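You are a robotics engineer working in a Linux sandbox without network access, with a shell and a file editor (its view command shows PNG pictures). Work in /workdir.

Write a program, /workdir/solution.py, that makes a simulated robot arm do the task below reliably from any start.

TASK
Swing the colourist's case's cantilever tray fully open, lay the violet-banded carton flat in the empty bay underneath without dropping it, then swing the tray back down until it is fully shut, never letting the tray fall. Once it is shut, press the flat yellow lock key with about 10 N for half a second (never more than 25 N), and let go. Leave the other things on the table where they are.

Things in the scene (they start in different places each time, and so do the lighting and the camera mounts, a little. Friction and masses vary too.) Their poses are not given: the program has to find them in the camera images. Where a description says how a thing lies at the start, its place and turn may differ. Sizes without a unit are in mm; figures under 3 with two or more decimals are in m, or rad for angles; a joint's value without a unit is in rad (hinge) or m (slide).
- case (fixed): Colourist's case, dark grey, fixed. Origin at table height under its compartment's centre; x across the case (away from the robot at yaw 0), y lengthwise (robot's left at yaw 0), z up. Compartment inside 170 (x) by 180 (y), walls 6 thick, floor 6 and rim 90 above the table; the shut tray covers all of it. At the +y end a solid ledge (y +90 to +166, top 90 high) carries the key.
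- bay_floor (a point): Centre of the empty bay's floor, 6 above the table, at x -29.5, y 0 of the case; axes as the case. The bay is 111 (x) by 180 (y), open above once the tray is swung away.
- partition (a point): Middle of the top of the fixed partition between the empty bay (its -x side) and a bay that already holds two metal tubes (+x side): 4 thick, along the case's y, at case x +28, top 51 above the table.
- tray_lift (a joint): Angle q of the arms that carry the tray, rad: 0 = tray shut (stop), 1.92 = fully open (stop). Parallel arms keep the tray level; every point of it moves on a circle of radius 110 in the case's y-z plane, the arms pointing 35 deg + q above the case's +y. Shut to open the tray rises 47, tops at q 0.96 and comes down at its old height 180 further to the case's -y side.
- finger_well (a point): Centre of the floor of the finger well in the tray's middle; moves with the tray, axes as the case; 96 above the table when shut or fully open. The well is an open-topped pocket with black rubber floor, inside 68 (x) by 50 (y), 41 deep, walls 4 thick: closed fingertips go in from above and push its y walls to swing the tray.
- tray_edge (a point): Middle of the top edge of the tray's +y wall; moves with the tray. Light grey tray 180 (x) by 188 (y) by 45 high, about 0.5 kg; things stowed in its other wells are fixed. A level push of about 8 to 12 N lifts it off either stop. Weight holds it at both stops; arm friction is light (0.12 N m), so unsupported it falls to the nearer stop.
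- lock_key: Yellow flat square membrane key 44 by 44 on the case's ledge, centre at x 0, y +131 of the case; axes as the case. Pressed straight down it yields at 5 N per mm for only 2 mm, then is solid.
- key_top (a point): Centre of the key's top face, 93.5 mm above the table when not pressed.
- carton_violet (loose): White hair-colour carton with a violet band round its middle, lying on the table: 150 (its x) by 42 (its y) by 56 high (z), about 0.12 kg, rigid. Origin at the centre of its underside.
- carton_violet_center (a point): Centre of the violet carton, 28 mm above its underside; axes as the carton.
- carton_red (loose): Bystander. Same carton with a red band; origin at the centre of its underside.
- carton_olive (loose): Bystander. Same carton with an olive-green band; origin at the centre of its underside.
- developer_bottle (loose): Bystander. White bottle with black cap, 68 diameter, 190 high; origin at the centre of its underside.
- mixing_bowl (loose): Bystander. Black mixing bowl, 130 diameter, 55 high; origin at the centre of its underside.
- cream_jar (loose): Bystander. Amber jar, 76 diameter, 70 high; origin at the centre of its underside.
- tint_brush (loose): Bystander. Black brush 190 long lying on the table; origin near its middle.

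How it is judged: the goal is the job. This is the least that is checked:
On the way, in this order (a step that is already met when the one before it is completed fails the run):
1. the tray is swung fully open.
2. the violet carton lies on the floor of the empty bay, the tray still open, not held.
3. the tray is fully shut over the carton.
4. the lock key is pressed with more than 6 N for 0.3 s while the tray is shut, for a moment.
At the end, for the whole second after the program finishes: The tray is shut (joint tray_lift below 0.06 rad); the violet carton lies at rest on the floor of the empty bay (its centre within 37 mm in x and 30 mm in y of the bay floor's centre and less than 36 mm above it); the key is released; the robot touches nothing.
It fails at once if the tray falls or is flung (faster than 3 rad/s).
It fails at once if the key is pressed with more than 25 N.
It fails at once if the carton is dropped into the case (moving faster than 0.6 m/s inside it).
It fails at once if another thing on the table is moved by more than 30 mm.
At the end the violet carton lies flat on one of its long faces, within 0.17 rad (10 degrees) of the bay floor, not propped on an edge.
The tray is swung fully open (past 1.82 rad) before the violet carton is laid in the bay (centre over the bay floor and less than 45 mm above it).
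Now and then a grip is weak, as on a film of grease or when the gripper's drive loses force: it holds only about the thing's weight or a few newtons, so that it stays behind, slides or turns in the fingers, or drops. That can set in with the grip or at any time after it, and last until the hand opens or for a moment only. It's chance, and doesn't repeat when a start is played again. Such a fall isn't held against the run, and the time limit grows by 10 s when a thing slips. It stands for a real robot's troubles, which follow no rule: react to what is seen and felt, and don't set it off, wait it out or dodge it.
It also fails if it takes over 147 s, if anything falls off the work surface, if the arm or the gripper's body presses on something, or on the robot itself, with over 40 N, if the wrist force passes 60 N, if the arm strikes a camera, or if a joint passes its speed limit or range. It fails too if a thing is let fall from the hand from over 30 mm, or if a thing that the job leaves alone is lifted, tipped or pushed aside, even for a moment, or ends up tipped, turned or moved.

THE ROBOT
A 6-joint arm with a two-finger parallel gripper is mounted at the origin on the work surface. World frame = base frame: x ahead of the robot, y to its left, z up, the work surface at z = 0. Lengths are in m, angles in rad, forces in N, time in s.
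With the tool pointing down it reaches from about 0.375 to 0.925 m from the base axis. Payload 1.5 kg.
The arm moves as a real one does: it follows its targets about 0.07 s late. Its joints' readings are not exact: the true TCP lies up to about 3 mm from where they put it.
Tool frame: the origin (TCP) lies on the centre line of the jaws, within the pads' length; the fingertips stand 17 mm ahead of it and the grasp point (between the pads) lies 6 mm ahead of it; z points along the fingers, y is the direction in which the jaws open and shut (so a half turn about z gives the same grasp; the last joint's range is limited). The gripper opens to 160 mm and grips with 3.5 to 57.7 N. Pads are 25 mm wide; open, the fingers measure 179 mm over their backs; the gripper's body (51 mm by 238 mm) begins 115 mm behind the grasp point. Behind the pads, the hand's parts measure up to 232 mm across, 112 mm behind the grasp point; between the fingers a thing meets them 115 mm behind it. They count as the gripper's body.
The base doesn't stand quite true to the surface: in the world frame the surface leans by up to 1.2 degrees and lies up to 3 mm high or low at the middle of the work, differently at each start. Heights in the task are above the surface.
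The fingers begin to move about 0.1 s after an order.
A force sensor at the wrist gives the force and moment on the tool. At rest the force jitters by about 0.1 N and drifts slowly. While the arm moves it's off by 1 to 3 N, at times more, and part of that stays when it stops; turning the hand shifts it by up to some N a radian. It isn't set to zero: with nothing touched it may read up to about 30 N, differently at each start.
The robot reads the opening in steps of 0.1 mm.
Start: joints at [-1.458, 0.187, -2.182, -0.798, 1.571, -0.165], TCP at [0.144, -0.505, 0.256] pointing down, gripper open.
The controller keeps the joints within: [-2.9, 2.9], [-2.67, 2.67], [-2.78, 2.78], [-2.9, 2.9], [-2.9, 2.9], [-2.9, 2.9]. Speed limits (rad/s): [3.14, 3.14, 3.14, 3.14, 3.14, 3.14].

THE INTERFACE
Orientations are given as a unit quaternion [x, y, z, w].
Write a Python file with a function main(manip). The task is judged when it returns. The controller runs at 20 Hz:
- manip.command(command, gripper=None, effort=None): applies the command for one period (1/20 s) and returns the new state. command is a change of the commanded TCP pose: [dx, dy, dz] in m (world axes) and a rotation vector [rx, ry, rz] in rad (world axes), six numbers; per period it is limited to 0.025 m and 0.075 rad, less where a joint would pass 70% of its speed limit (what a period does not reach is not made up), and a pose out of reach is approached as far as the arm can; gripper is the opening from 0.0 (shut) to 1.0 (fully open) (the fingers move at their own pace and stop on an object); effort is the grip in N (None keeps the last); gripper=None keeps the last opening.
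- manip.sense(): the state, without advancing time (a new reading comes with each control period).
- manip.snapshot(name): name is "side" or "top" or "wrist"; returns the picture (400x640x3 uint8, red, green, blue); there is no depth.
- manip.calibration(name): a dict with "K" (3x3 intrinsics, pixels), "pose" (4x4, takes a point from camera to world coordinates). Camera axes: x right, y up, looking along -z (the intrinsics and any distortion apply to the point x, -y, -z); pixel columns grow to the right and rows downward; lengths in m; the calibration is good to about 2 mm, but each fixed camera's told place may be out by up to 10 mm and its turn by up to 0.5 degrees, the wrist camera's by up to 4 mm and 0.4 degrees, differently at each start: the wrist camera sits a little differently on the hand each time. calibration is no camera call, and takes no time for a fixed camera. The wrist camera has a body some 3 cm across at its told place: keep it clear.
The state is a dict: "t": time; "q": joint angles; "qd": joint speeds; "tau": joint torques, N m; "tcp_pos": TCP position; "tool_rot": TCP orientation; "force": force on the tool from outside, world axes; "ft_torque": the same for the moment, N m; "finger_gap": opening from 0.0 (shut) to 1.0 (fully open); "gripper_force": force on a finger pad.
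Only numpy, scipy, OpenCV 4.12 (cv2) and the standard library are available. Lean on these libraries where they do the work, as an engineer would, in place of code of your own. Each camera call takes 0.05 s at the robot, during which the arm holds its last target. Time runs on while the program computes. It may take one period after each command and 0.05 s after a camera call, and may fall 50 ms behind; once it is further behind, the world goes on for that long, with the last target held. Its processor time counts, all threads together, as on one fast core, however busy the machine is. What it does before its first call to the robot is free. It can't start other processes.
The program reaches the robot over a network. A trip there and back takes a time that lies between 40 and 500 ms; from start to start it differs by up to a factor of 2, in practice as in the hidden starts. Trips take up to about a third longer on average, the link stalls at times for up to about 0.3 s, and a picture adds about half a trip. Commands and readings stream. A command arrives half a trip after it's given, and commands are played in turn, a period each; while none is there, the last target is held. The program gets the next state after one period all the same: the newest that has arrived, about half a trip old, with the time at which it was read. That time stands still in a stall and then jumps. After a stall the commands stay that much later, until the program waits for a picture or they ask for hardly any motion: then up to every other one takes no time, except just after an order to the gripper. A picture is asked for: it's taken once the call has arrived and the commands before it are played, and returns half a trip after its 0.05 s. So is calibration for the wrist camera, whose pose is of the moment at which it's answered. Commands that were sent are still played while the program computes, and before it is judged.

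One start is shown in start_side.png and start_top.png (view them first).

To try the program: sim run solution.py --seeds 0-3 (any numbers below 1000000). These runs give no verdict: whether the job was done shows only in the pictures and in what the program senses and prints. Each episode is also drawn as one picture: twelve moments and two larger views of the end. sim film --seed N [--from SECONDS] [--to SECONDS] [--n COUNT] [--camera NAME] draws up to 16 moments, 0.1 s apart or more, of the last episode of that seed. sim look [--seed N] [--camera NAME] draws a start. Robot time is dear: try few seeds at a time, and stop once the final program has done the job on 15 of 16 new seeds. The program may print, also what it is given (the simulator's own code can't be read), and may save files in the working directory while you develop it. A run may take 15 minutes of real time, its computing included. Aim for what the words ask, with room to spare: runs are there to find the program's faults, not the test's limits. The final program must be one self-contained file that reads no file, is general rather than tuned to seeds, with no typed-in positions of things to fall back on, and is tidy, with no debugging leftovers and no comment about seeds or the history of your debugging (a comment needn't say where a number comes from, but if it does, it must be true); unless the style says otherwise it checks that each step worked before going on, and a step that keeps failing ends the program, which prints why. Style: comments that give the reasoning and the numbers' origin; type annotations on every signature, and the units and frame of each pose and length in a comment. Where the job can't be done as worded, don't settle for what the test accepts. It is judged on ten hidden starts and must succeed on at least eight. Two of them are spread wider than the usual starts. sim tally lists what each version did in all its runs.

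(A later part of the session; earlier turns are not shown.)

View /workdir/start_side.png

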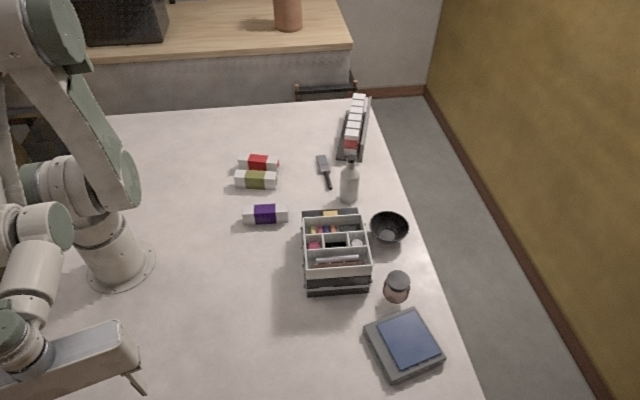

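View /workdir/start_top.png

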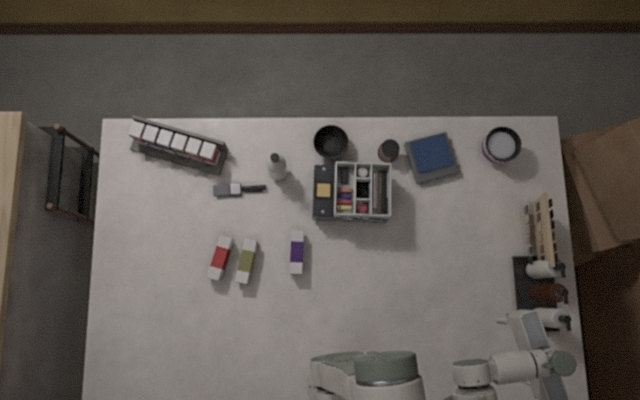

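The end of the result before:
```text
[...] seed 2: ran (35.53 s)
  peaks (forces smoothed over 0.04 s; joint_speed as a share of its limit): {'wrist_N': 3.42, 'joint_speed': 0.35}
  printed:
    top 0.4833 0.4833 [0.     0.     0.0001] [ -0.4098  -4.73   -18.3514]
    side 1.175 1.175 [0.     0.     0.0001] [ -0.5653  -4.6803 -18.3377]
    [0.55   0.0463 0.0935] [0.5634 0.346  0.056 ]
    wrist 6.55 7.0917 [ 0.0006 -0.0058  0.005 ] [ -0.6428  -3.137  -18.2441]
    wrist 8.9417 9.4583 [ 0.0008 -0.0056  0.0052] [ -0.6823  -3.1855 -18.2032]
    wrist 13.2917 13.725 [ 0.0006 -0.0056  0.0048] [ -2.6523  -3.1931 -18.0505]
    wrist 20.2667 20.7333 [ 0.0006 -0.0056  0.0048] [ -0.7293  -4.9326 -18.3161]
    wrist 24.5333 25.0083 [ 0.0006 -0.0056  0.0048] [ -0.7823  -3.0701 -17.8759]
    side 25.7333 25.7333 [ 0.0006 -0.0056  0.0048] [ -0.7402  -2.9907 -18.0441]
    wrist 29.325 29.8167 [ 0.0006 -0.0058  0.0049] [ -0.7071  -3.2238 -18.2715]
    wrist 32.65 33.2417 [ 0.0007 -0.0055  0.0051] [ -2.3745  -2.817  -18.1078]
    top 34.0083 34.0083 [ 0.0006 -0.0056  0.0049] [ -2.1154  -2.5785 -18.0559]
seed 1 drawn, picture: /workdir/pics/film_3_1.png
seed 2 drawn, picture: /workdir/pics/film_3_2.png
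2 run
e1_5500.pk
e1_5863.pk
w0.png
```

```bash
cd /workdir; python3 -c "
import cv2,numpy as np,pickle
from scipy.spatial.transform import Rotation as R
np.set_printoptions(precision=4,suppress=True,linewidth=150)
for f in ('5500','5863'):
  o=pickle.load(open(f'd/e1_{f}.pk','rb'))
  im=[x[1][:,:,::-1] for x in o[2:]]
  cv2.imwrite(f'm{f}.png',np.vstack([np.hstack(im[i:i+3]) for i in (0,3,6)]))
  for n,_,c,s0,s in o:
    if n=='wrist':
      T=np.eye(4);T[:3,:3]=R.from_quat(s0['tool_rot']).as_matrix();T[:3,3]=s0['tcp_pos']
      X=np.linalg.inv(T)@c['pose'];print(X[:3,3],R.from_matrix(X[:3,:3]).as_rotvec(),T[:3,2],s0['q'],c['K'][0])
"
```

View /workdir/m5500.png

View /workdir/m5863.png

```text
[ 0.0686  0.0169 -0.1823] [2.1052 2.1044 0.2312] [ 0.0142 -0.0025 -0.9999] [-0.247   0.1544 -2.0395 -0.6375  1.5719 -0.2466] [329.7529   0.     322.5919]
[ 0.0684  0.0171 -0.1823] [2.1051 2.1046 0.2312] [ 0.0149 -0.0027 -0.9999] [-0.2465  0.3288 -2.1701 -0.9432  1.5718 -0.2466] [329.7529   0.     322.5919]
[ 0.0685  0.0171 -0.1824] [2.105  2.1048 0.2309] [ 0.0024  0.014  -0.9999] [-0.2529  0.3277 -2.1569 -0.9126  1.5849 -1.8229] [329.7529   0.     322.5919]
[ 0.0685  0.0171 -0.1824] [2.105  2.1048 0.231 ] [-0.0024 -0.014  -0.9999] [-0.2395  0.3298 -2.1557 -0.9157  1.5567  1.3306] [329.7529   0.     322.5919]
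[ 0.0685  0.0171 -0.1824] [2.1051 2.1048 0.2309] [ 0.0139 -0.0024 -0.9999] [-0.2467  0.3291 -2.1703 -0.9427  1.5719 -0.2467] [329.7529   0.     322.5919]
[ 0.0685  0.017  -0.1823] [2.1051 2.1046 0.231 ] [ 0.0141 -0.0025 -0.9999] [ 0.4145  0.4486 -1.794  -0.6837  1.5629  0.4148] [329.7529   0.     322.5919]
[ 0.0684  0.0171 -0.1821] [2.1049 2.1047 0.2316] [ 0.01    0.0107 -0.9999] [ 0.4093  0.6259 -1.8857 -0.9543  1.5766 -0.5906] [329.7529   0.     322.5919]
[ 0.0685  0.017  -0.1823] [2.1052 2.1045 0.2313] [ 0.0141 -0.0023 -0.9999] [-0.1668  0.2287 -1.9435 -0.6157  1.5709 -0.1668] [329.7529   0.     322.5919]
[ 0.0683  0.0171 -0.1821] [2.1047 2.1044 0.232 ] [ 0.0155 -0.0024 -0.9999] [-0.1666  0.3884 -2.0672 -0.9004  1.571  -0.1668] [329.7529   0.     322.5919]
[ 0.0685  0.0171 -0.1824] [2.105  2.1048 0.2309] [ 0.0022  0.0139 -0.9999] [-0.1728  0.3882 -2.0551 -0.8722  1.5848 -1.743 ] [329.7529   0.     322.5919]
[ 0.0685  0.0171 -0.1824] [2.105  2.1048 0.231 ] [-0.0021 -0.0139 -0.9999] [-0.1603  0.39   -2.0521 -0.8715  1.5568  1.4096] [329.7529   0.     322.5919]
[ 0.0685  0.0171 -0.1824] [2.1051 2.1048 0.2309] [ 0.0139 -0.0022 -0.9999] [-0.1666  0.3889 -2.0676 -0.8997  1.5709 -0.1668] [329.7529   0.     322.5919]
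[ 0.0684  0.0168 -0.1824] [2.1056 2.1043 0.231 ] [ 0.0138 -0.0024 -0.9999] [ 0.2875  0.3269 -1.9933 -0.7619  1.5645  0.2879] [329.7529   0.     322.5919]
[ 0.0685  0.0171 -0.1826] [2.1051 2.1049 0.2305] [ 0.0091  0.0105 -0.9999] [ 0.2821  0.5361 -2.0904 -1.0674  1.5783 -0.7181] [329.7529   0.     322.5919]
```

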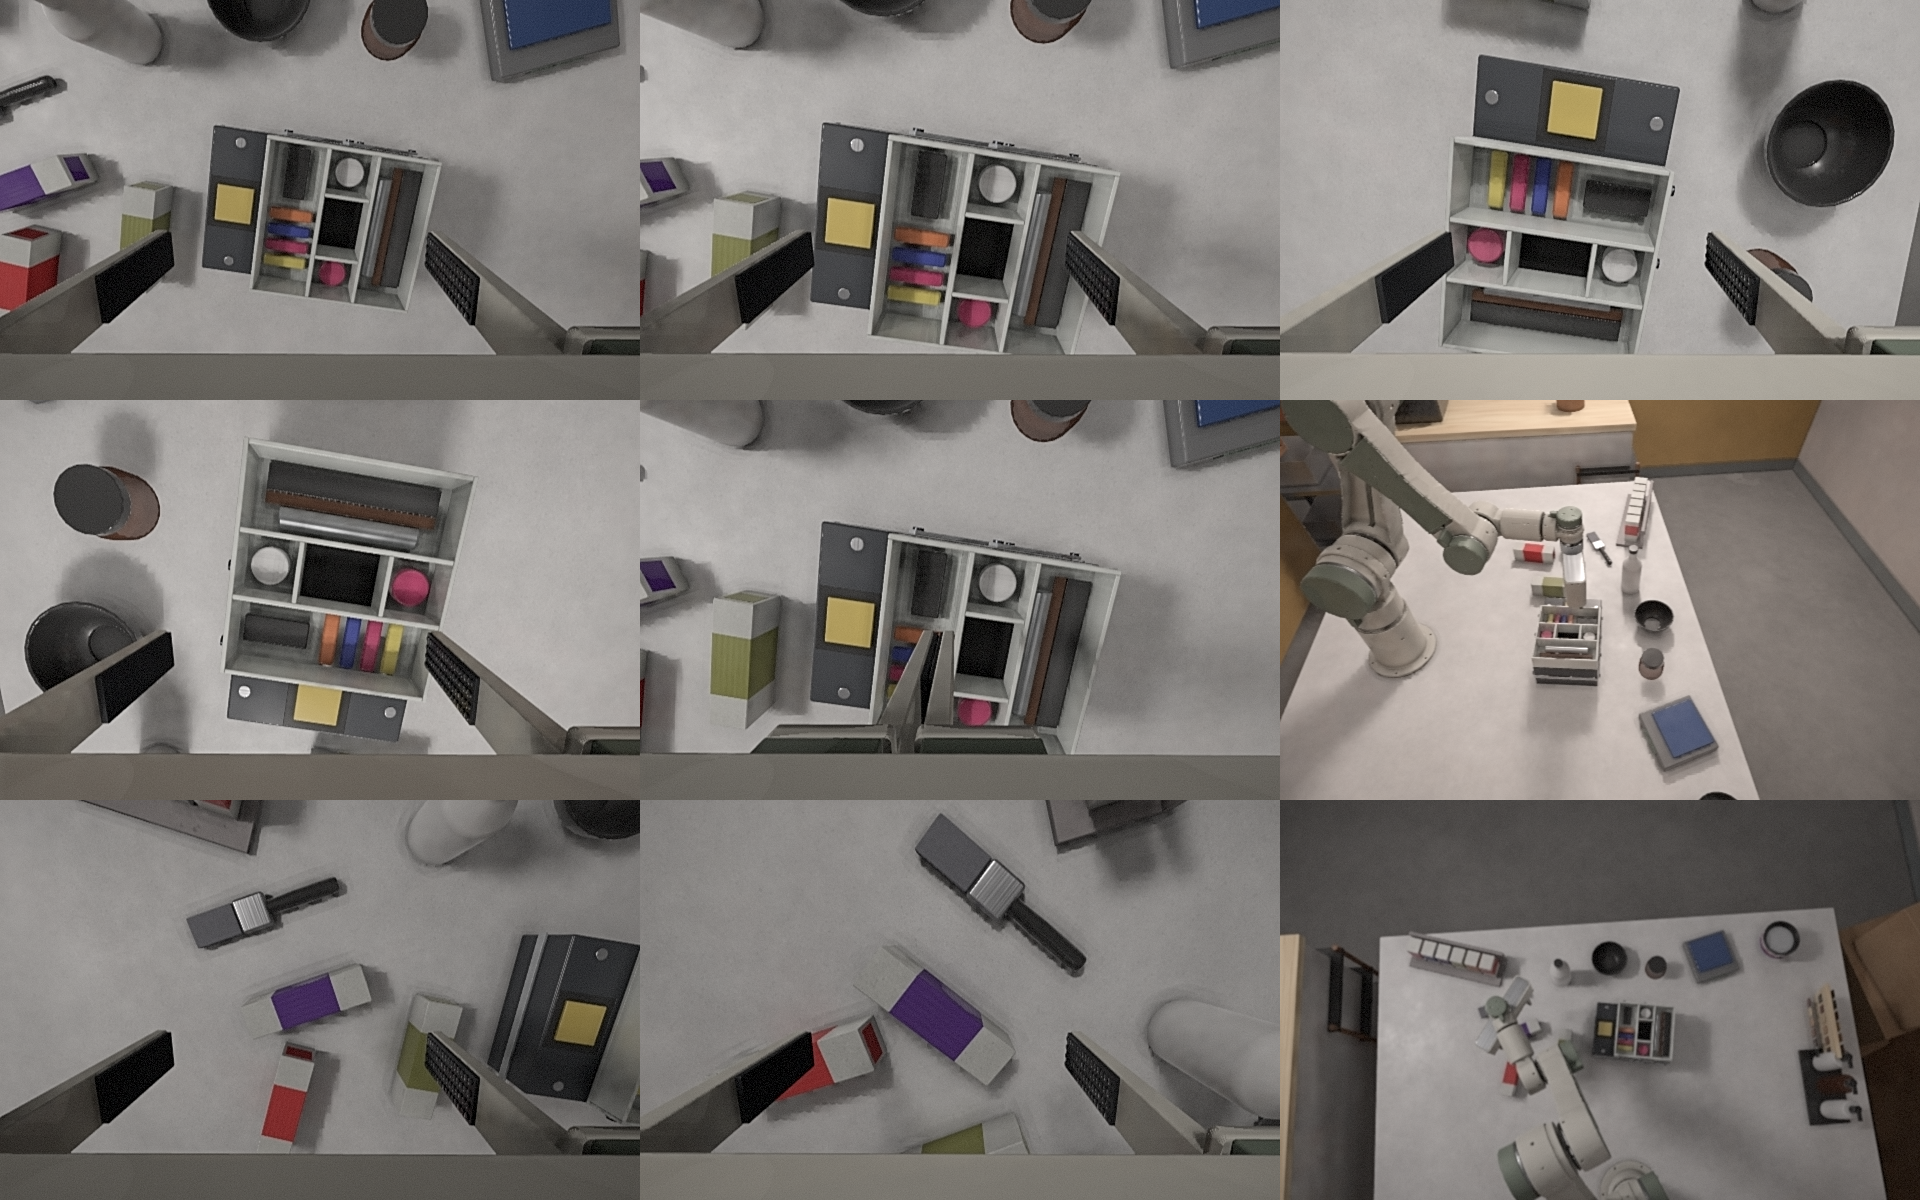

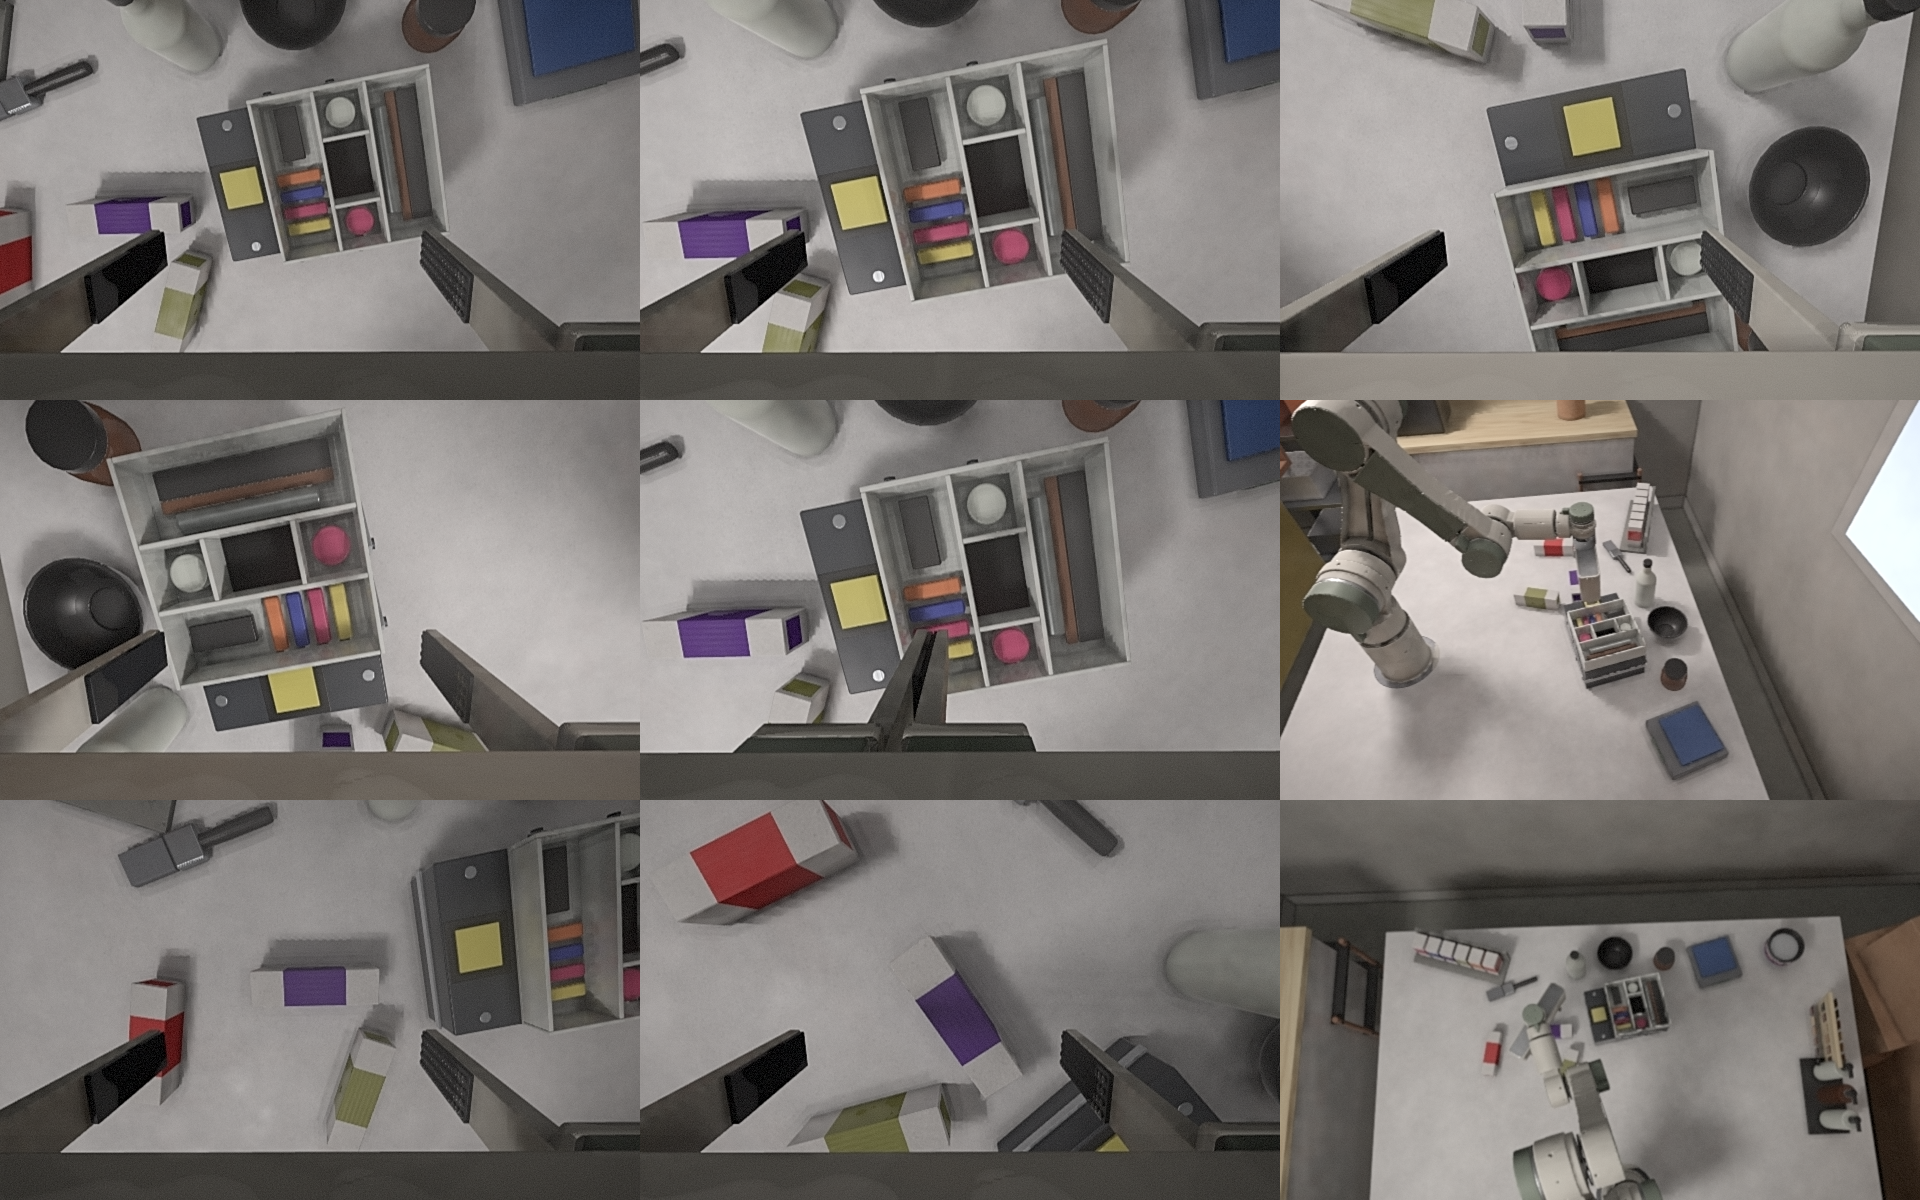

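```bash
cd /workdir; for s in $(seq 10 39); do sim look --seed $s --camera top >/dev/null; done; python3 -c "
import cv2,numpy as np
im=[cv2.imread(f'pics/look_{i}.png')[120:330,130:460] for i in range(10,40)]
cv2.imwrite('m.png',np.vstack([np.hstack(im[i:i+6]) for i in range(0,30,6)]))
import pickle
o=pickle.load(open('d/e1_5500.pk','rb'));p=pickle.load(open('d/e1_5863.pk','rb'))
a=cv2.resize(o[3][1][100:370,150:500,::-1],None,fx=2.6,fy=2.6,interpolation=cv2.INTER_CUBIC)
b=cv2.resize(p[9][1][70:340,150:500,::-1],None,fx=2.6,fy=2.6,interpolation=cv2.INTER_CUBIC)
cv2.imwrite('z.png',np.hstack([a,b]))"
```

View /workdir/m.png

View /workdir/z.png

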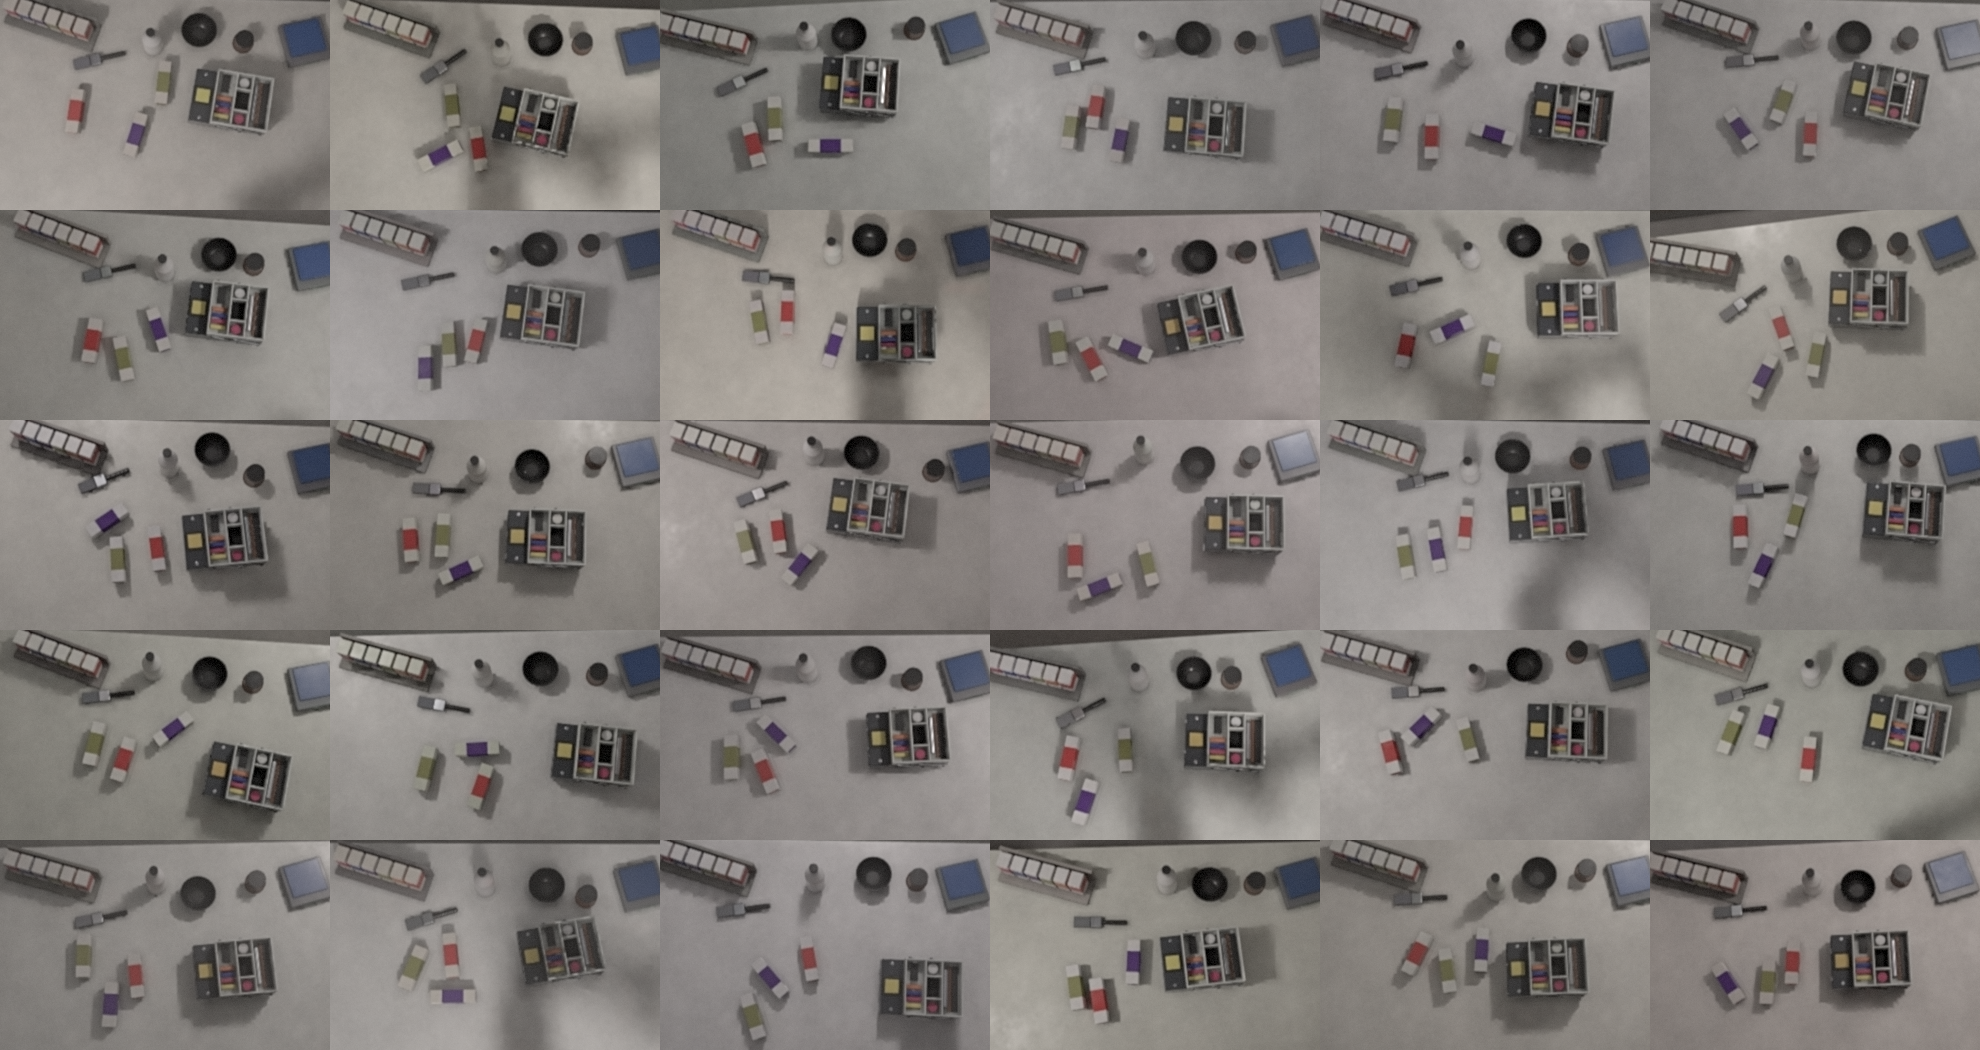

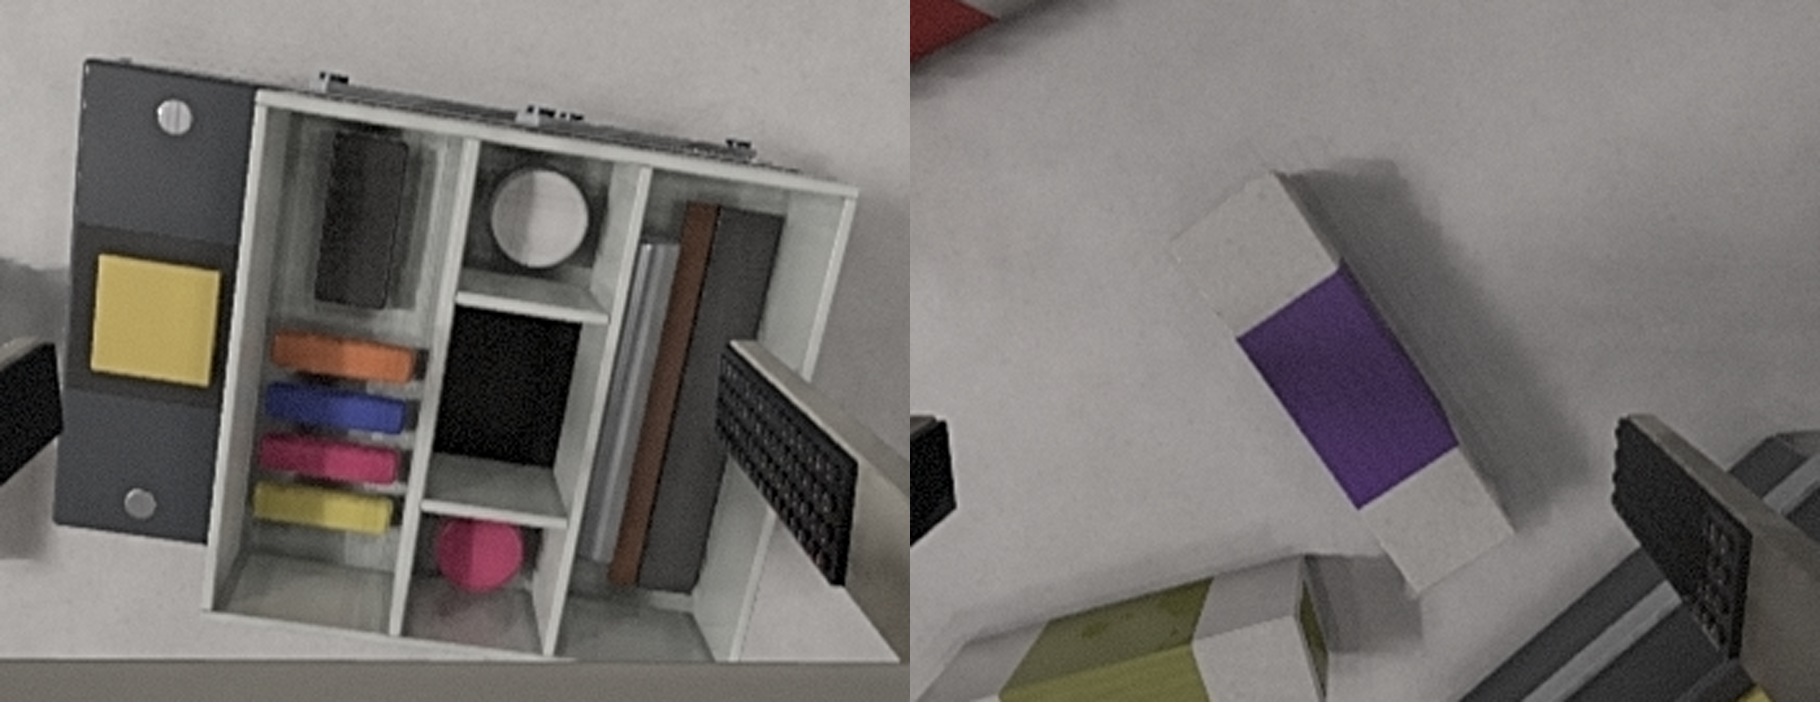

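```bash
cd /workdir; cat > p1.py <<'E'
"""Put the violet carton away in the colourist's case, shut the case and lock it.

Plan
  1. Find the case and the carton roughly with the top camera, then exactly with the wrist
     camera. Two views a quarter turn apart also calibrate that camera's mount.
  2. Swing the tray open with the fingertips in its finger well.
  3. Pick the carton up, see how it sits in the hand and set it on the bay floor by touch. If it
     slips, find it again, wherever and however it lies, and start this step afresh.
  4. Swing the tray shut and press the key under force control.
Every step is checked with the wrist camera or the force sensor before the next one begins.

Units are m, rad, N and s throughout, and px in pictures. A pose is a 4x4 matrix that takes a
point from a thing's own frame to the world frame, unless its comment names another frame. The
world, tool, camera, case and carton frames are those of the task description, except that a
carton's origin is its centre. Numbers come from that description unless a comment says otherwise.
"""
from __future__ import annotations

from collections.abc import Callable, Iterator, Sequence
from dataclasses import dataclass
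from typing import Any

import cv2
import numpy as np
from scipy.ndimage import map_coordinates
from scipy.optimize import least_squares
from scipy.spatial.transform import Rotation

Array = np.ndarray
Vector = Sequence[float] | np.ndarray

# The case: m, case frame.
KEY_TOP = np.array([0.0, 0.131, 0.0935])
KEY_HALF = 0.022
BAY_FLOOR = np.array([-0.0295, 0.0, 0.006])
BAY_HALF = np.array([0.0555, 0.090])
WELL_FLOOR_Z = 0.096
WELL_HALF = np.array([0.034, 0.025])
TRAY_TOP_Z = WELL_FLOOR_Z + 0.041
TRAY_HALF = np.array([0.090, 0.094])
TRAY_WALL = 0.004
ARM_LENGTH = 0.110
ARM_SHUT = np.radians(35.0)  # rad above the case's +y
TRAY_OPEN = 1.92  # rad, tray joint

# The carton: half sizes in m, carton frame. The band's length was measured in wrist pictures.
CARTON_HALF = np.array([0.075, 0.021, 0.028])
BAND_HALF = 0.036

# The hand: m, tool frame.
TIP_AHEAD = 0.017
FULL_OPENING = 0.160
FINGER_THICKNESS = (0.179 - FULL_OPENING) / 2
FINGER_HALF_WIDTH = 0.0125
FINGER_ROOT = -0.106
HAND_ROW = 345  # px: the hand's body fills the wrist picture below this row (seen in pictures)


class StepFailed(Exception):
    """A step cannot be completed; the message says why."""


# ---------------------------------------------------------------------------------- geometry

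def make_pose(position: Vector, rotvec: Vector = (0.0, 0.0, 0.0)) -> Array:
    """Pose from a position (m) and a rotation vector (rad), both in the parent frame."""
    pose = np.eye(4)
    pose[:3, :3] = Rotation.from_rotvec(rotvec).as_matrix()
    pose[:3, 3] = position
    return pose


def apply(pose: Array, points: Vector) -> Array:
    """Points (m) taken from the pose's own frame to its parent frame."""
    return np.asarray(points) @ pose[:3, :3].T + pose[:3, 3]


def shifted(pose: Array, offset: Vector) -> Array:
    """The pose moved by an offset (m) along its parent's axes."""
    return make_pose(offset) @ pose


def raised_to(pose: Array, z: float) -> Array:
    """The pose moved straight up or down to the height z (m, world frame)."""
    return shifted(pose, (0.0, 0.0, z - pose[2, 3]))


def yaw_of(pose: Array) -> float:
    """Heading (rad) of the pose's x axis about its parent's z."""
    return float(np.arctan2(pose[1, 0], pose[0, 0]))


def hand_down(position: Vector, yaw: float) -> Array:
    """Tool pose pointing down at a position (m), its x axis at a heading (rad), parent frame."""
    return make_pose(position, (0.0, 0.0, yaw)) @ make_pose((0.0, 0.0, 0.0), (np.pi, 0.0, 0.0))


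def tray_offset(q: float) -> Array:
    """How far the tray is from its shut place (m, case frame) at the joint angle q (rad)."""
    angle = ARM_SHUT + q
    return ARM_LENGTH * np.array(
        [0.0, np.cos(angle) - np.cos(ARM_SHUT), np.sin(angle) - np.sin(ARM_SHUT)])


def box_corners(low: Vector, high: Vector) -> Array:
    """The eight corners (m) of a box along the axes."""
    return np.array(np.meshgrid(*zip(low, high))).reshape(3, -1).T


# ---------------------------------------------------------------------------------- pictures

@dataclass
class View:
    """One picture, with what is needed to measure in it."""
    rgb: Array  # float32, 0 to 255, balanced so that the table is grey
    intrinsics: Array  # px
    pose: Array  # camera to world
    hidden: Array  # bool per pixel: covered by the robot's own hand

    def project(self, points: Array) -> Array:
        """Pixels (column, row) of points (m, world frame)."""
        local = (points - self.pose[:3, 3]) @ self.pose[:3, :3] * (1.0, -1.0, -1.0)
        return (local / local[..., 2:]) @ self.intrinsics[:2].T

    def point_at(self, pixel: Vector, z: float) -> Array:
        """The point (m, world frame) at the height z that is seen at a pixel."""
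        ray = self.pose[:3, :3] @ (np.linalg.solve(self.intrinsics, [*pixel, 1.0]) * (1, -1, -1))
        return self.pose[:3, 3] + ray * (z - self.pose[2, 3]) / ray[2]

    def remounted(self, error: Array) -> View:
        """The same view with its camera moved by a pose given in the camera frame."""
        return View(self.rgb, self.intrinsics, self.pose @ error, self.hidden)

    def sees(self, pixels: Array) -> Array:
        """Which pixels lie inside the picture and clear of the hand."""
        return sample(self.hidden.astype(np.float32), pixels, outside=1.0) < 0.01


def sample(image: Array, pixels: Array, outside: float = 0.0) -> Array:
    """Interpolated values of a one-channel image at pixels (column, row)."""
    return map_coordinates(image, [pixels[..., 1], pixels[..., 0]], order=1, cval=outside)


def make_view(picture: Array, intrinsics: Array, pose: Array) -> View:
    """A view of a picture. Most of any picture is grey, so its median gives the light's tint."""
    rgb = picture.astype(np.float32)
    tint = np.median(rgb[80:HAND_ROW:4, 100:-100:4].reshape(-1, 3), axis=0)
    rgb *= (tint.mean() / tint).astype(np.float32)
    return View(rgb, intrinsics, pose, np.zeros(picture.shape[:2], bool))


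def hide_hand(view: View, tool: Array, opening: float) -> None:
    """Mark the hand in a wrist view, given the tool pose and the opening (m)."""
    hidden = np.zeros(view.hidden.shape, np.uint8)
    hidden[HAND_ROW:] = 1
    margin = 0.002  # m, for what is unknown of the fingers' shape and the camera's mount
    for side in (-1.0, 1.0):
        finger = box_corners(
            (-FINGER_HALF_WIDTH - margin, side * (opening / 2 - margin), FINGER_ROOT),
            (FINGER_HALF_WIDTH + margin, side * (opening / 2 + FINGER_THICKNESS + margin),
             TIP_AHEAD + margin))
        outline = cv2.convexHull(view.project(apply(tool, finger)).astype(np.int32))
        cv2.fillConvexPoly(hidden, outline, 1)
    view.hidden = hidden.astype(bool)


def colour_mask(view: View, hues: tuple[float, float]) -> Array:
    """Mask of the clearly coloured pixels within a range of hue (degrees)."""
    hsv = cv2.cvtColor(cv2.GaussianBlur(view.rgb, (0, 0), 0.8), cv2.COLOR_RGB2HSV)
    mask = cv2.inRange(hsv, (hues[0], 0.25, 12.0), (hues[1], 1.0, 1000.0))
    return cv2.morphologyEx(mask, cv2.MORPH_OPEN, np.ones((3, 3), np.uint8))


def blobs(view: View, mask: Array, z: float) -> Iterator[tuple[Array, float, Array]]:
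    """Centre (m, world frame), area (m^2) and mask of each blob, were it level at the height z."""
    count, labels, stats, centres = cv2.connectedComponentsWithStats(mask)
    for i in range(1, count):
        centre, right, below = (view.point_at(centres[i] + step, z)
                                for step in ((0, 0), (1, 0), (0, 1)))
        pixel_area = np.linalg.norm(np.cross(right - centre, below - centre))
        # Anything the arm could handle lies ahead of it and within its reach.
        if centre[0] > 0.1 and np.hypot(*centre[:2]) < 0.95:
            yield centre, stats[i, cv2.CC_STAT_AREA] * pixel_area, labels == i


# ---------------------------------------------------------------------------- finding the case

YELLOW_HUES = (35.0, 70.0)  # degrees; both ranges were read from pictures
VIOLET_HUES = (248.0, 295.0)


@dataclass
class Edges:
    """Points on straight edges (m, case frame), with unit vectors along and across each edge."""
    points: Array
    along: Array
    to_bright: Array


def strip_edges(strips: Sequence[tuple[int, float, float, float, float]]) -> Edges:
    """Both long edges of bright level strips.

    A strip is: the axis across it (0 or 1), its middle on that axis, its half width, its half
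    length about 0 on the other axis, and its height (m).
    """
    rows = []
    for axis, middle, half_width, half_length, z in strips:
        across, along = np.eye(3)[axis], np.eye(3)[1 - axis]
        for side in (-1.0, 1.0):
            # The last 5 mm are left out, since corners are blurred.
            for s in np.linspace(0.005 - half_length, half_length - 0.005, 14):
                point = across * (middle + side * half_width) + along * s + (0.0, 0.0, z)
                rows.append((point, along, -side * across))
    return Edges(*np.swapaxes(rows, 0, 1))


def case_edges(q: float, with_key: bool = True) -> Edges:
    """The edges of the tray's wall tops at the joint angle q (rad), and those of the key."""
    half = TRAY_WALL / 2
    walls = [(0, TRAY_HALF[0] - half, TRAY_HALF[1]), (1, TRAY_HALF[1] - half, TRAY_HALF[0]),
             (0, WELL_HALF[0] + half, WELL_HALF[1]), (1, WELL_HALF[1] + half, TRAY_HALF[0])]
    tray = strip_edges([(axis, side * middle, half, length, TRAY_TOP_Z)
                        for axis, middle, length in walls for side in (-1.0, 1.0)])
    tray.points += tray_offset(q)
    if not with_key:
        return tray
    key = strip_edges([(axis, 0.0, KEY_HALF, KEY_HALF, 0.0) for axis in (0, 1)])
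    return Edges(np.vstack([tray.points, key.points + KEY_TOP]), np.vstack([tray.along, key.along]),
                 np.vstack([tray.to_bright, key.to_bright]))


def match_edges(view: View, case: Array, edges: Edges, reach: float) -> tuple[Array, Array, Array]:
    """Search across each edge, up to reach (px), for a dark-to-bright step.

    Returns, per edge point, the pixel of the step, the direction of the search, and whether a
    step was found. Points that cannot be seen count as not found.
    """
    grey = cv2.GaussianBlur(view.rgb.mean(axis=2), (0, 0), 0.7)
    pixels, ahead, bright = (view.project(apply(case, edges.points + 0.001 * step))
                             for step in (0.0, edges.along, edges.to_bright))
    normals = (ahead - pixels)[:, ::-1] * (1.0, -1.0)
    normals *= np.sign(np.sum(normals * (bright - pixels), axis=1, keepdims=True))
    normals /= np.linalg.norm(normals, axis=1, keepdims=True)
    steps = np.arange(-reach, reach + 0.01, 0.25)
    lines = pixels[:, None] + steps[:, None] * normals[:, None]
    slope = np.gradient(sample(grey, lines), steps, axis=1)
    best = slope.argmax(axis=1)
    # Three grey levels per px stand well above the noise; a peak at an end of the line is no peak.
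    found = (slope.max(axis=1) > 3.0) & (np.abs(steps[best]) < reach) & view.sees(lines).all(axis=1)
    return pixels + steps[best, None] * normals, normals, found


def rough_case(view: View) -> Array:
    """Rough pose of the shut case, from a view of its key and tray.

    Every yellow blob of about the key's size is tried as the key, at every heading. The right
    choice has a dark ledge, a dark well floor and bright wall tops where the model puts them.
    """
    grey = cv2.GaussianBlur(view.rgb.mean(axis=2), (0, 0), 0.8)
    walls = case_edges(0.0, with_key=False)
    bright = walls.points + walls.to_bright * TRAY_WALL / 2
    ledge = [(x, y, 0.090) for x in (-0.08, -0.05, -0.035, 0.035, 0.05, 0.08) for y in (0.12, 0.155)]
    well = [(x, y, WELL_FLOOR_Z) for x in (-0.015, 0.0, 0.015) for y in (-0.008, 0.008)]
    best_score, best = 0.25, None  # the least contrast that passes for the case
    for key, area, _ in blobs(view, colour_mask(view, YELLOW_HUES), KEY_TOP[2]):
        if not 0.5 < area / (2 * KEY_HALF) ** 2 < 1.8:
            continue
        for yaw in np.radians(np.arange(-180.0, 180.0, 1.0)):
            case = make_pose(key, (0.0, 0.0, yaw)) @ make_pose(-KEY_TOP)
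            light, *darks = (sample(grey, view.project(apply(case, part)), outside).mean()
                             for part, outside in ((bright, 0.0), (ledge, 255.0), (well, 255.0)))
            score = (light - np.mean(darks)) / np.median(grey[::8, ::8])
            if score > best_score:
                best_score, best = score, case
    if best is None:
        raise StepFailed("the case is not to be seen")
    return best


def fit_case(views: Sequence[View]) -> tuple[Array, Array]:
    """Pose of the shut case, and the wrist camera's mounting error (a pose, camera frame).

    The hand's heading must differ between the views: the error turns with it, the case does not.
    """
    edges = case_edges(0.0)
    guesses = [rough_case(view) for view in views]
    start = guesses[-1]
    # Expected size of each unknown: the case's shift (m) and turn (rad), then the camera's.
    spread = np.array([0.02, 0.02, 0.004, 0.01, 0.01, 0.1] + [0.002] * 3 + [0.004] * 3)

    def unpack(x: Array) -> tuple[Array, Array]:
        values = x * spread
        return start @ make_pose(values[:3], values[3:6]), make_pose(values[6:9], values[9:])

    def misfits(x: Array, matches: Sequence[tuple[Array, Array, Array]]) -> Array:
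        case, error = unpack(x)
        points = apply(case, edges.points)
        return np.concatenate([
            np.sum((view.remounted(error).project(points) - pixels) * normals, axis=1)[found]
            for view, (pixels, normals, found) in zip(views, matches)])

    def residuals(x: Array, matches: Sequence[tuple[Array, Array, Array]]) -> Array:
        # Points on one edge err together, so they count less than independent ones would.
        return np.concatenate([0.5 * np.arcsinh(2.0 * misfits(x, matches)), x])

    x = np.zeros(len(spread))
    matches = [match_edges(view, guess, edges, 7.0) for view, guess in zip(views, guesses)]
    for reach in (5.0, 3.0, 2.0, 2.0):
        x = least_squares(residuals, x, args=(matches,), max_nfev=15).x
        case, error = unpack(x)
        matches = [match_edges(view.remounted(error), case, edges, reach) for view in views]
    share = np.sum(np.abs(misfits(x, matches)) < 1.0) / (len(views) * len(edges.points))
    if share < 0.4:
        raise StepFailed(f"only {share:.0%} of the case's edges were found")
    return unpack(x)


def tray_angle(view: View, case: Array) -> float:
    """The tray's joint angle (rad): the one at which most of its edges are found in the view."""
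    grey = cv2.GaussianBlur(view.rgb.mean(axis=2), (0, 0), 0.8)
    edges = case_edges(0.0, with_key=False)
    angles = np.arange(-0.1, TRAY_OPEN + 0.1, 0.005)
    points = edges.points + np.array([tray_offset(q) for q in angles])[:, None]
    inside, outside = (view.project(apply(case, points + side * edges.to_bright * TRAY_WALL / 2))
                       for side in (1.0, -1.0))
    # Clipping keeps a few strong edges of something else from outvoting the tray's many.
    contrast = np.clip(sample(grey, inside) - sample(grey, outside), -20.0, 20.0)
    scores = (contrast * (view.sees(inside) & view.sees(outside))).mean(axis=1)
    if scores.max() < 5.0:
        raise StepFailed("the tray is not to be seen")
    return float(angles[scores.argmax()])
E
cat > t1.py <<'E'
import pickle,glob,time,numpy as np,cv2
from p1 import *
import p1
np.set_printoptions(precision=4,suppress=True,linewidth=150)
def tp(s):
    T=np.eye(4);T[:3,:3]=Rotation.from_quat(s['tool_rot']).as_matrix();T[:3,3]=s['tcp_pos'];return T
def load(f):
    V=[]
    for n,im,c,s0,s in pickle.load(open(f,'rb')):
        v=make_view(im,c['K'],c['pose'])
        if n=='wrist': hide_hand(v,tp(s),s['finger_gap']*.16)
        V.append(v)
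    return V
def d(P): return np.r_[P[:3,3]*1e3,Rotation.from_matrix(P[:3,:3]).as_rotvec()]
if __name__=='__main__':
  ims=[]
  for f in sorted(glob.glob('d/e1_*')):
    V=load(f)
    t=time.time();print('top',d(rough_case(V[0])),time.time()-t)
    for ids in ([2,3,4,5],[5,3],[4,3],[5,2],[4,5]):
        t=time.time();c,e=fit_case([V[i] for i in ids]);print(ids,d(c),d(e),time.time()-t)
    c,e=fit_case([V[i] for i in (2,3,4,5)])
    E=case_edges(0.)
    for i in (3,4,5):
        v=V[i].remounted(e);p,n,fo=match_edges(v,c,E,3.)
        r=np.sum((p-v.project(apply(c,E.points)))*n,1);r[~fo]=np.nan
        print(np.round(np.nanmedian(r.reshape(-1,14),1),1), fo.mean(), tray_angle(v,c))
        im=v.rgb[:,:,::-1].clip(0,255).astype(np.uint8).copy(); im[v.hidden,1]+=40
        for q in v.project(apply(c,E.points)): cv2.circle(im,tuple(np.round(q).astype(int)),0,(0,0,255))
        ims.append(im)
  cv2.imwrite('m.png',np.vstack([np.hstack(ims[:3]),np.hstack(ims[3:])]))
E
python3 -W ignore t1.py
```

View /workdir/m.png

```text
top [527.3445 -84.3939  -0.       0.       0.      -0.1745] 0.11138582229614258
[2, 3, 4, 5] [520.7151 -83.7698  -2.7386   0.0123  -0.0058  -0.1564] [-1.0697  3.3576  1.3389 -0.0014  0.0041  0.0003] 0.49211883544921875
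[5, 3] [520.3868 -84.2719  -2.8952   0.0096  -0.0048  -0.1562] [-0.9252  2.0129  1.1624  0.0037  0.0039  0.0004] 0.2480604648590088
[4, 3] [520.38   -83.7445  -2.9378   0.0107  -0.0044  -0.1566] [-1.1439  2.9212  1.3616  0.0008  0.0045  0.0004] 0.25376391410827637
[5, 2] [520.9564 -83.6335  -2.7595   0.0113  -0.006   -0.1563] [-1.3633  1.9583  1.1178  0.0023  0.0038  0.0003] 0.263108491897583
[4, 5] [520.6749 -83.6983  -2.8719   0.0131  -0.005   -0.1566] [-1.0342  2.4447  1.2468  0.0016  0.0043  0.0004] 0.21203947067260742
[ 0.5  0.  -0.5 -0.1  0.5  0.   0.4  0.2 -0.5  0.4 -0.5  0.3  0.3  0.3 -0.3 -0.9 -0.6  0.2 -0.3  0.5] 0.8607142857142858 -0.004999999999999921
[ 1.   0.   0.2  0.5  nan  nan  0.2 -1.6  0.3  0.   0.   0.   0.1 -0.3 -0.3 -0.2  0.  -0.2 -0.4  0. ] 0.8071428571428572 -0.009999999999999926
[ 1.3  0.   0.2  0.6  0.   0.5  0.3  0.   0.   0.   0.3  0.  -0.6  0.   0.   0.   0.   0.   0.5 -0.1] 0.95 -0.004999999999999921
top [609.7284 -46.066   -0.       0.       0.       0.1745] 0.15814542770385742
[2, 3, 4, 5] [620.2441 -61.5341   0.6988  -0.0003   0.0143   0.1923] [ 1.3703  3.1434  0.3484 -0.0026 -0.0008  0.    ] 0.4165945053100586
[5, 3] [620.0466 -62.1101   0.4584  -0.0018   0.0133   0.1925] [ 1.7343  1.7302  0.2371  0.0029 -0.0013  0.    ] 0.2135157585144043
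[4, 3] [620.4741 -61.1319   0.3455  -0.001    0.0113   0.1926] [ 0.9899  1.7003  0.263   0.0038 -0.0008 -0.0001] 0.21588873863220215
[5, 2] [620.5507 -61.3009   0.8582  -0.0002   0.0126   0.1927] [1.777  1.4865 0.0852 0.0016 0.0007 0.0005] 0.21013736724853516
[4, 5] [620.529  -61.6247   0.8064  -0.0008   0.0134   0.1929] [1.5777 1.5394 0.1101 0.0023 0.0002 0.0004] 0.20388126373291016
[ 0.5  0.7 -0.5  0.9  1.5 -0.3  0.5  0.  -0.5  0.5 -0.7  0.5  0.8 -0.3  0.2 -0.2 -0.7  0.5  0.   0.2] 0.9464285714285714 -0.004999999999999921
[ 0.7  0.3  0.5 -0.4  nan  nan  0.5 -0.5  0.2  0.   0.6 -0.3 -0.3  0.  -0.1 -0.1  0.3 -0.2 -0.3  0. ] 0.7892857142857143 -0.004999999999999921
[ 0.5  0.4  0.   0.3  0.3  1.   0.   0.2  0.3 -0.1  0.5  0.2 -0.7 -1.1 -0.6  0.5 -0.2 -0.3 -2.5 -0.2] 0.9428571428571428 8.326672684688674e-17
```

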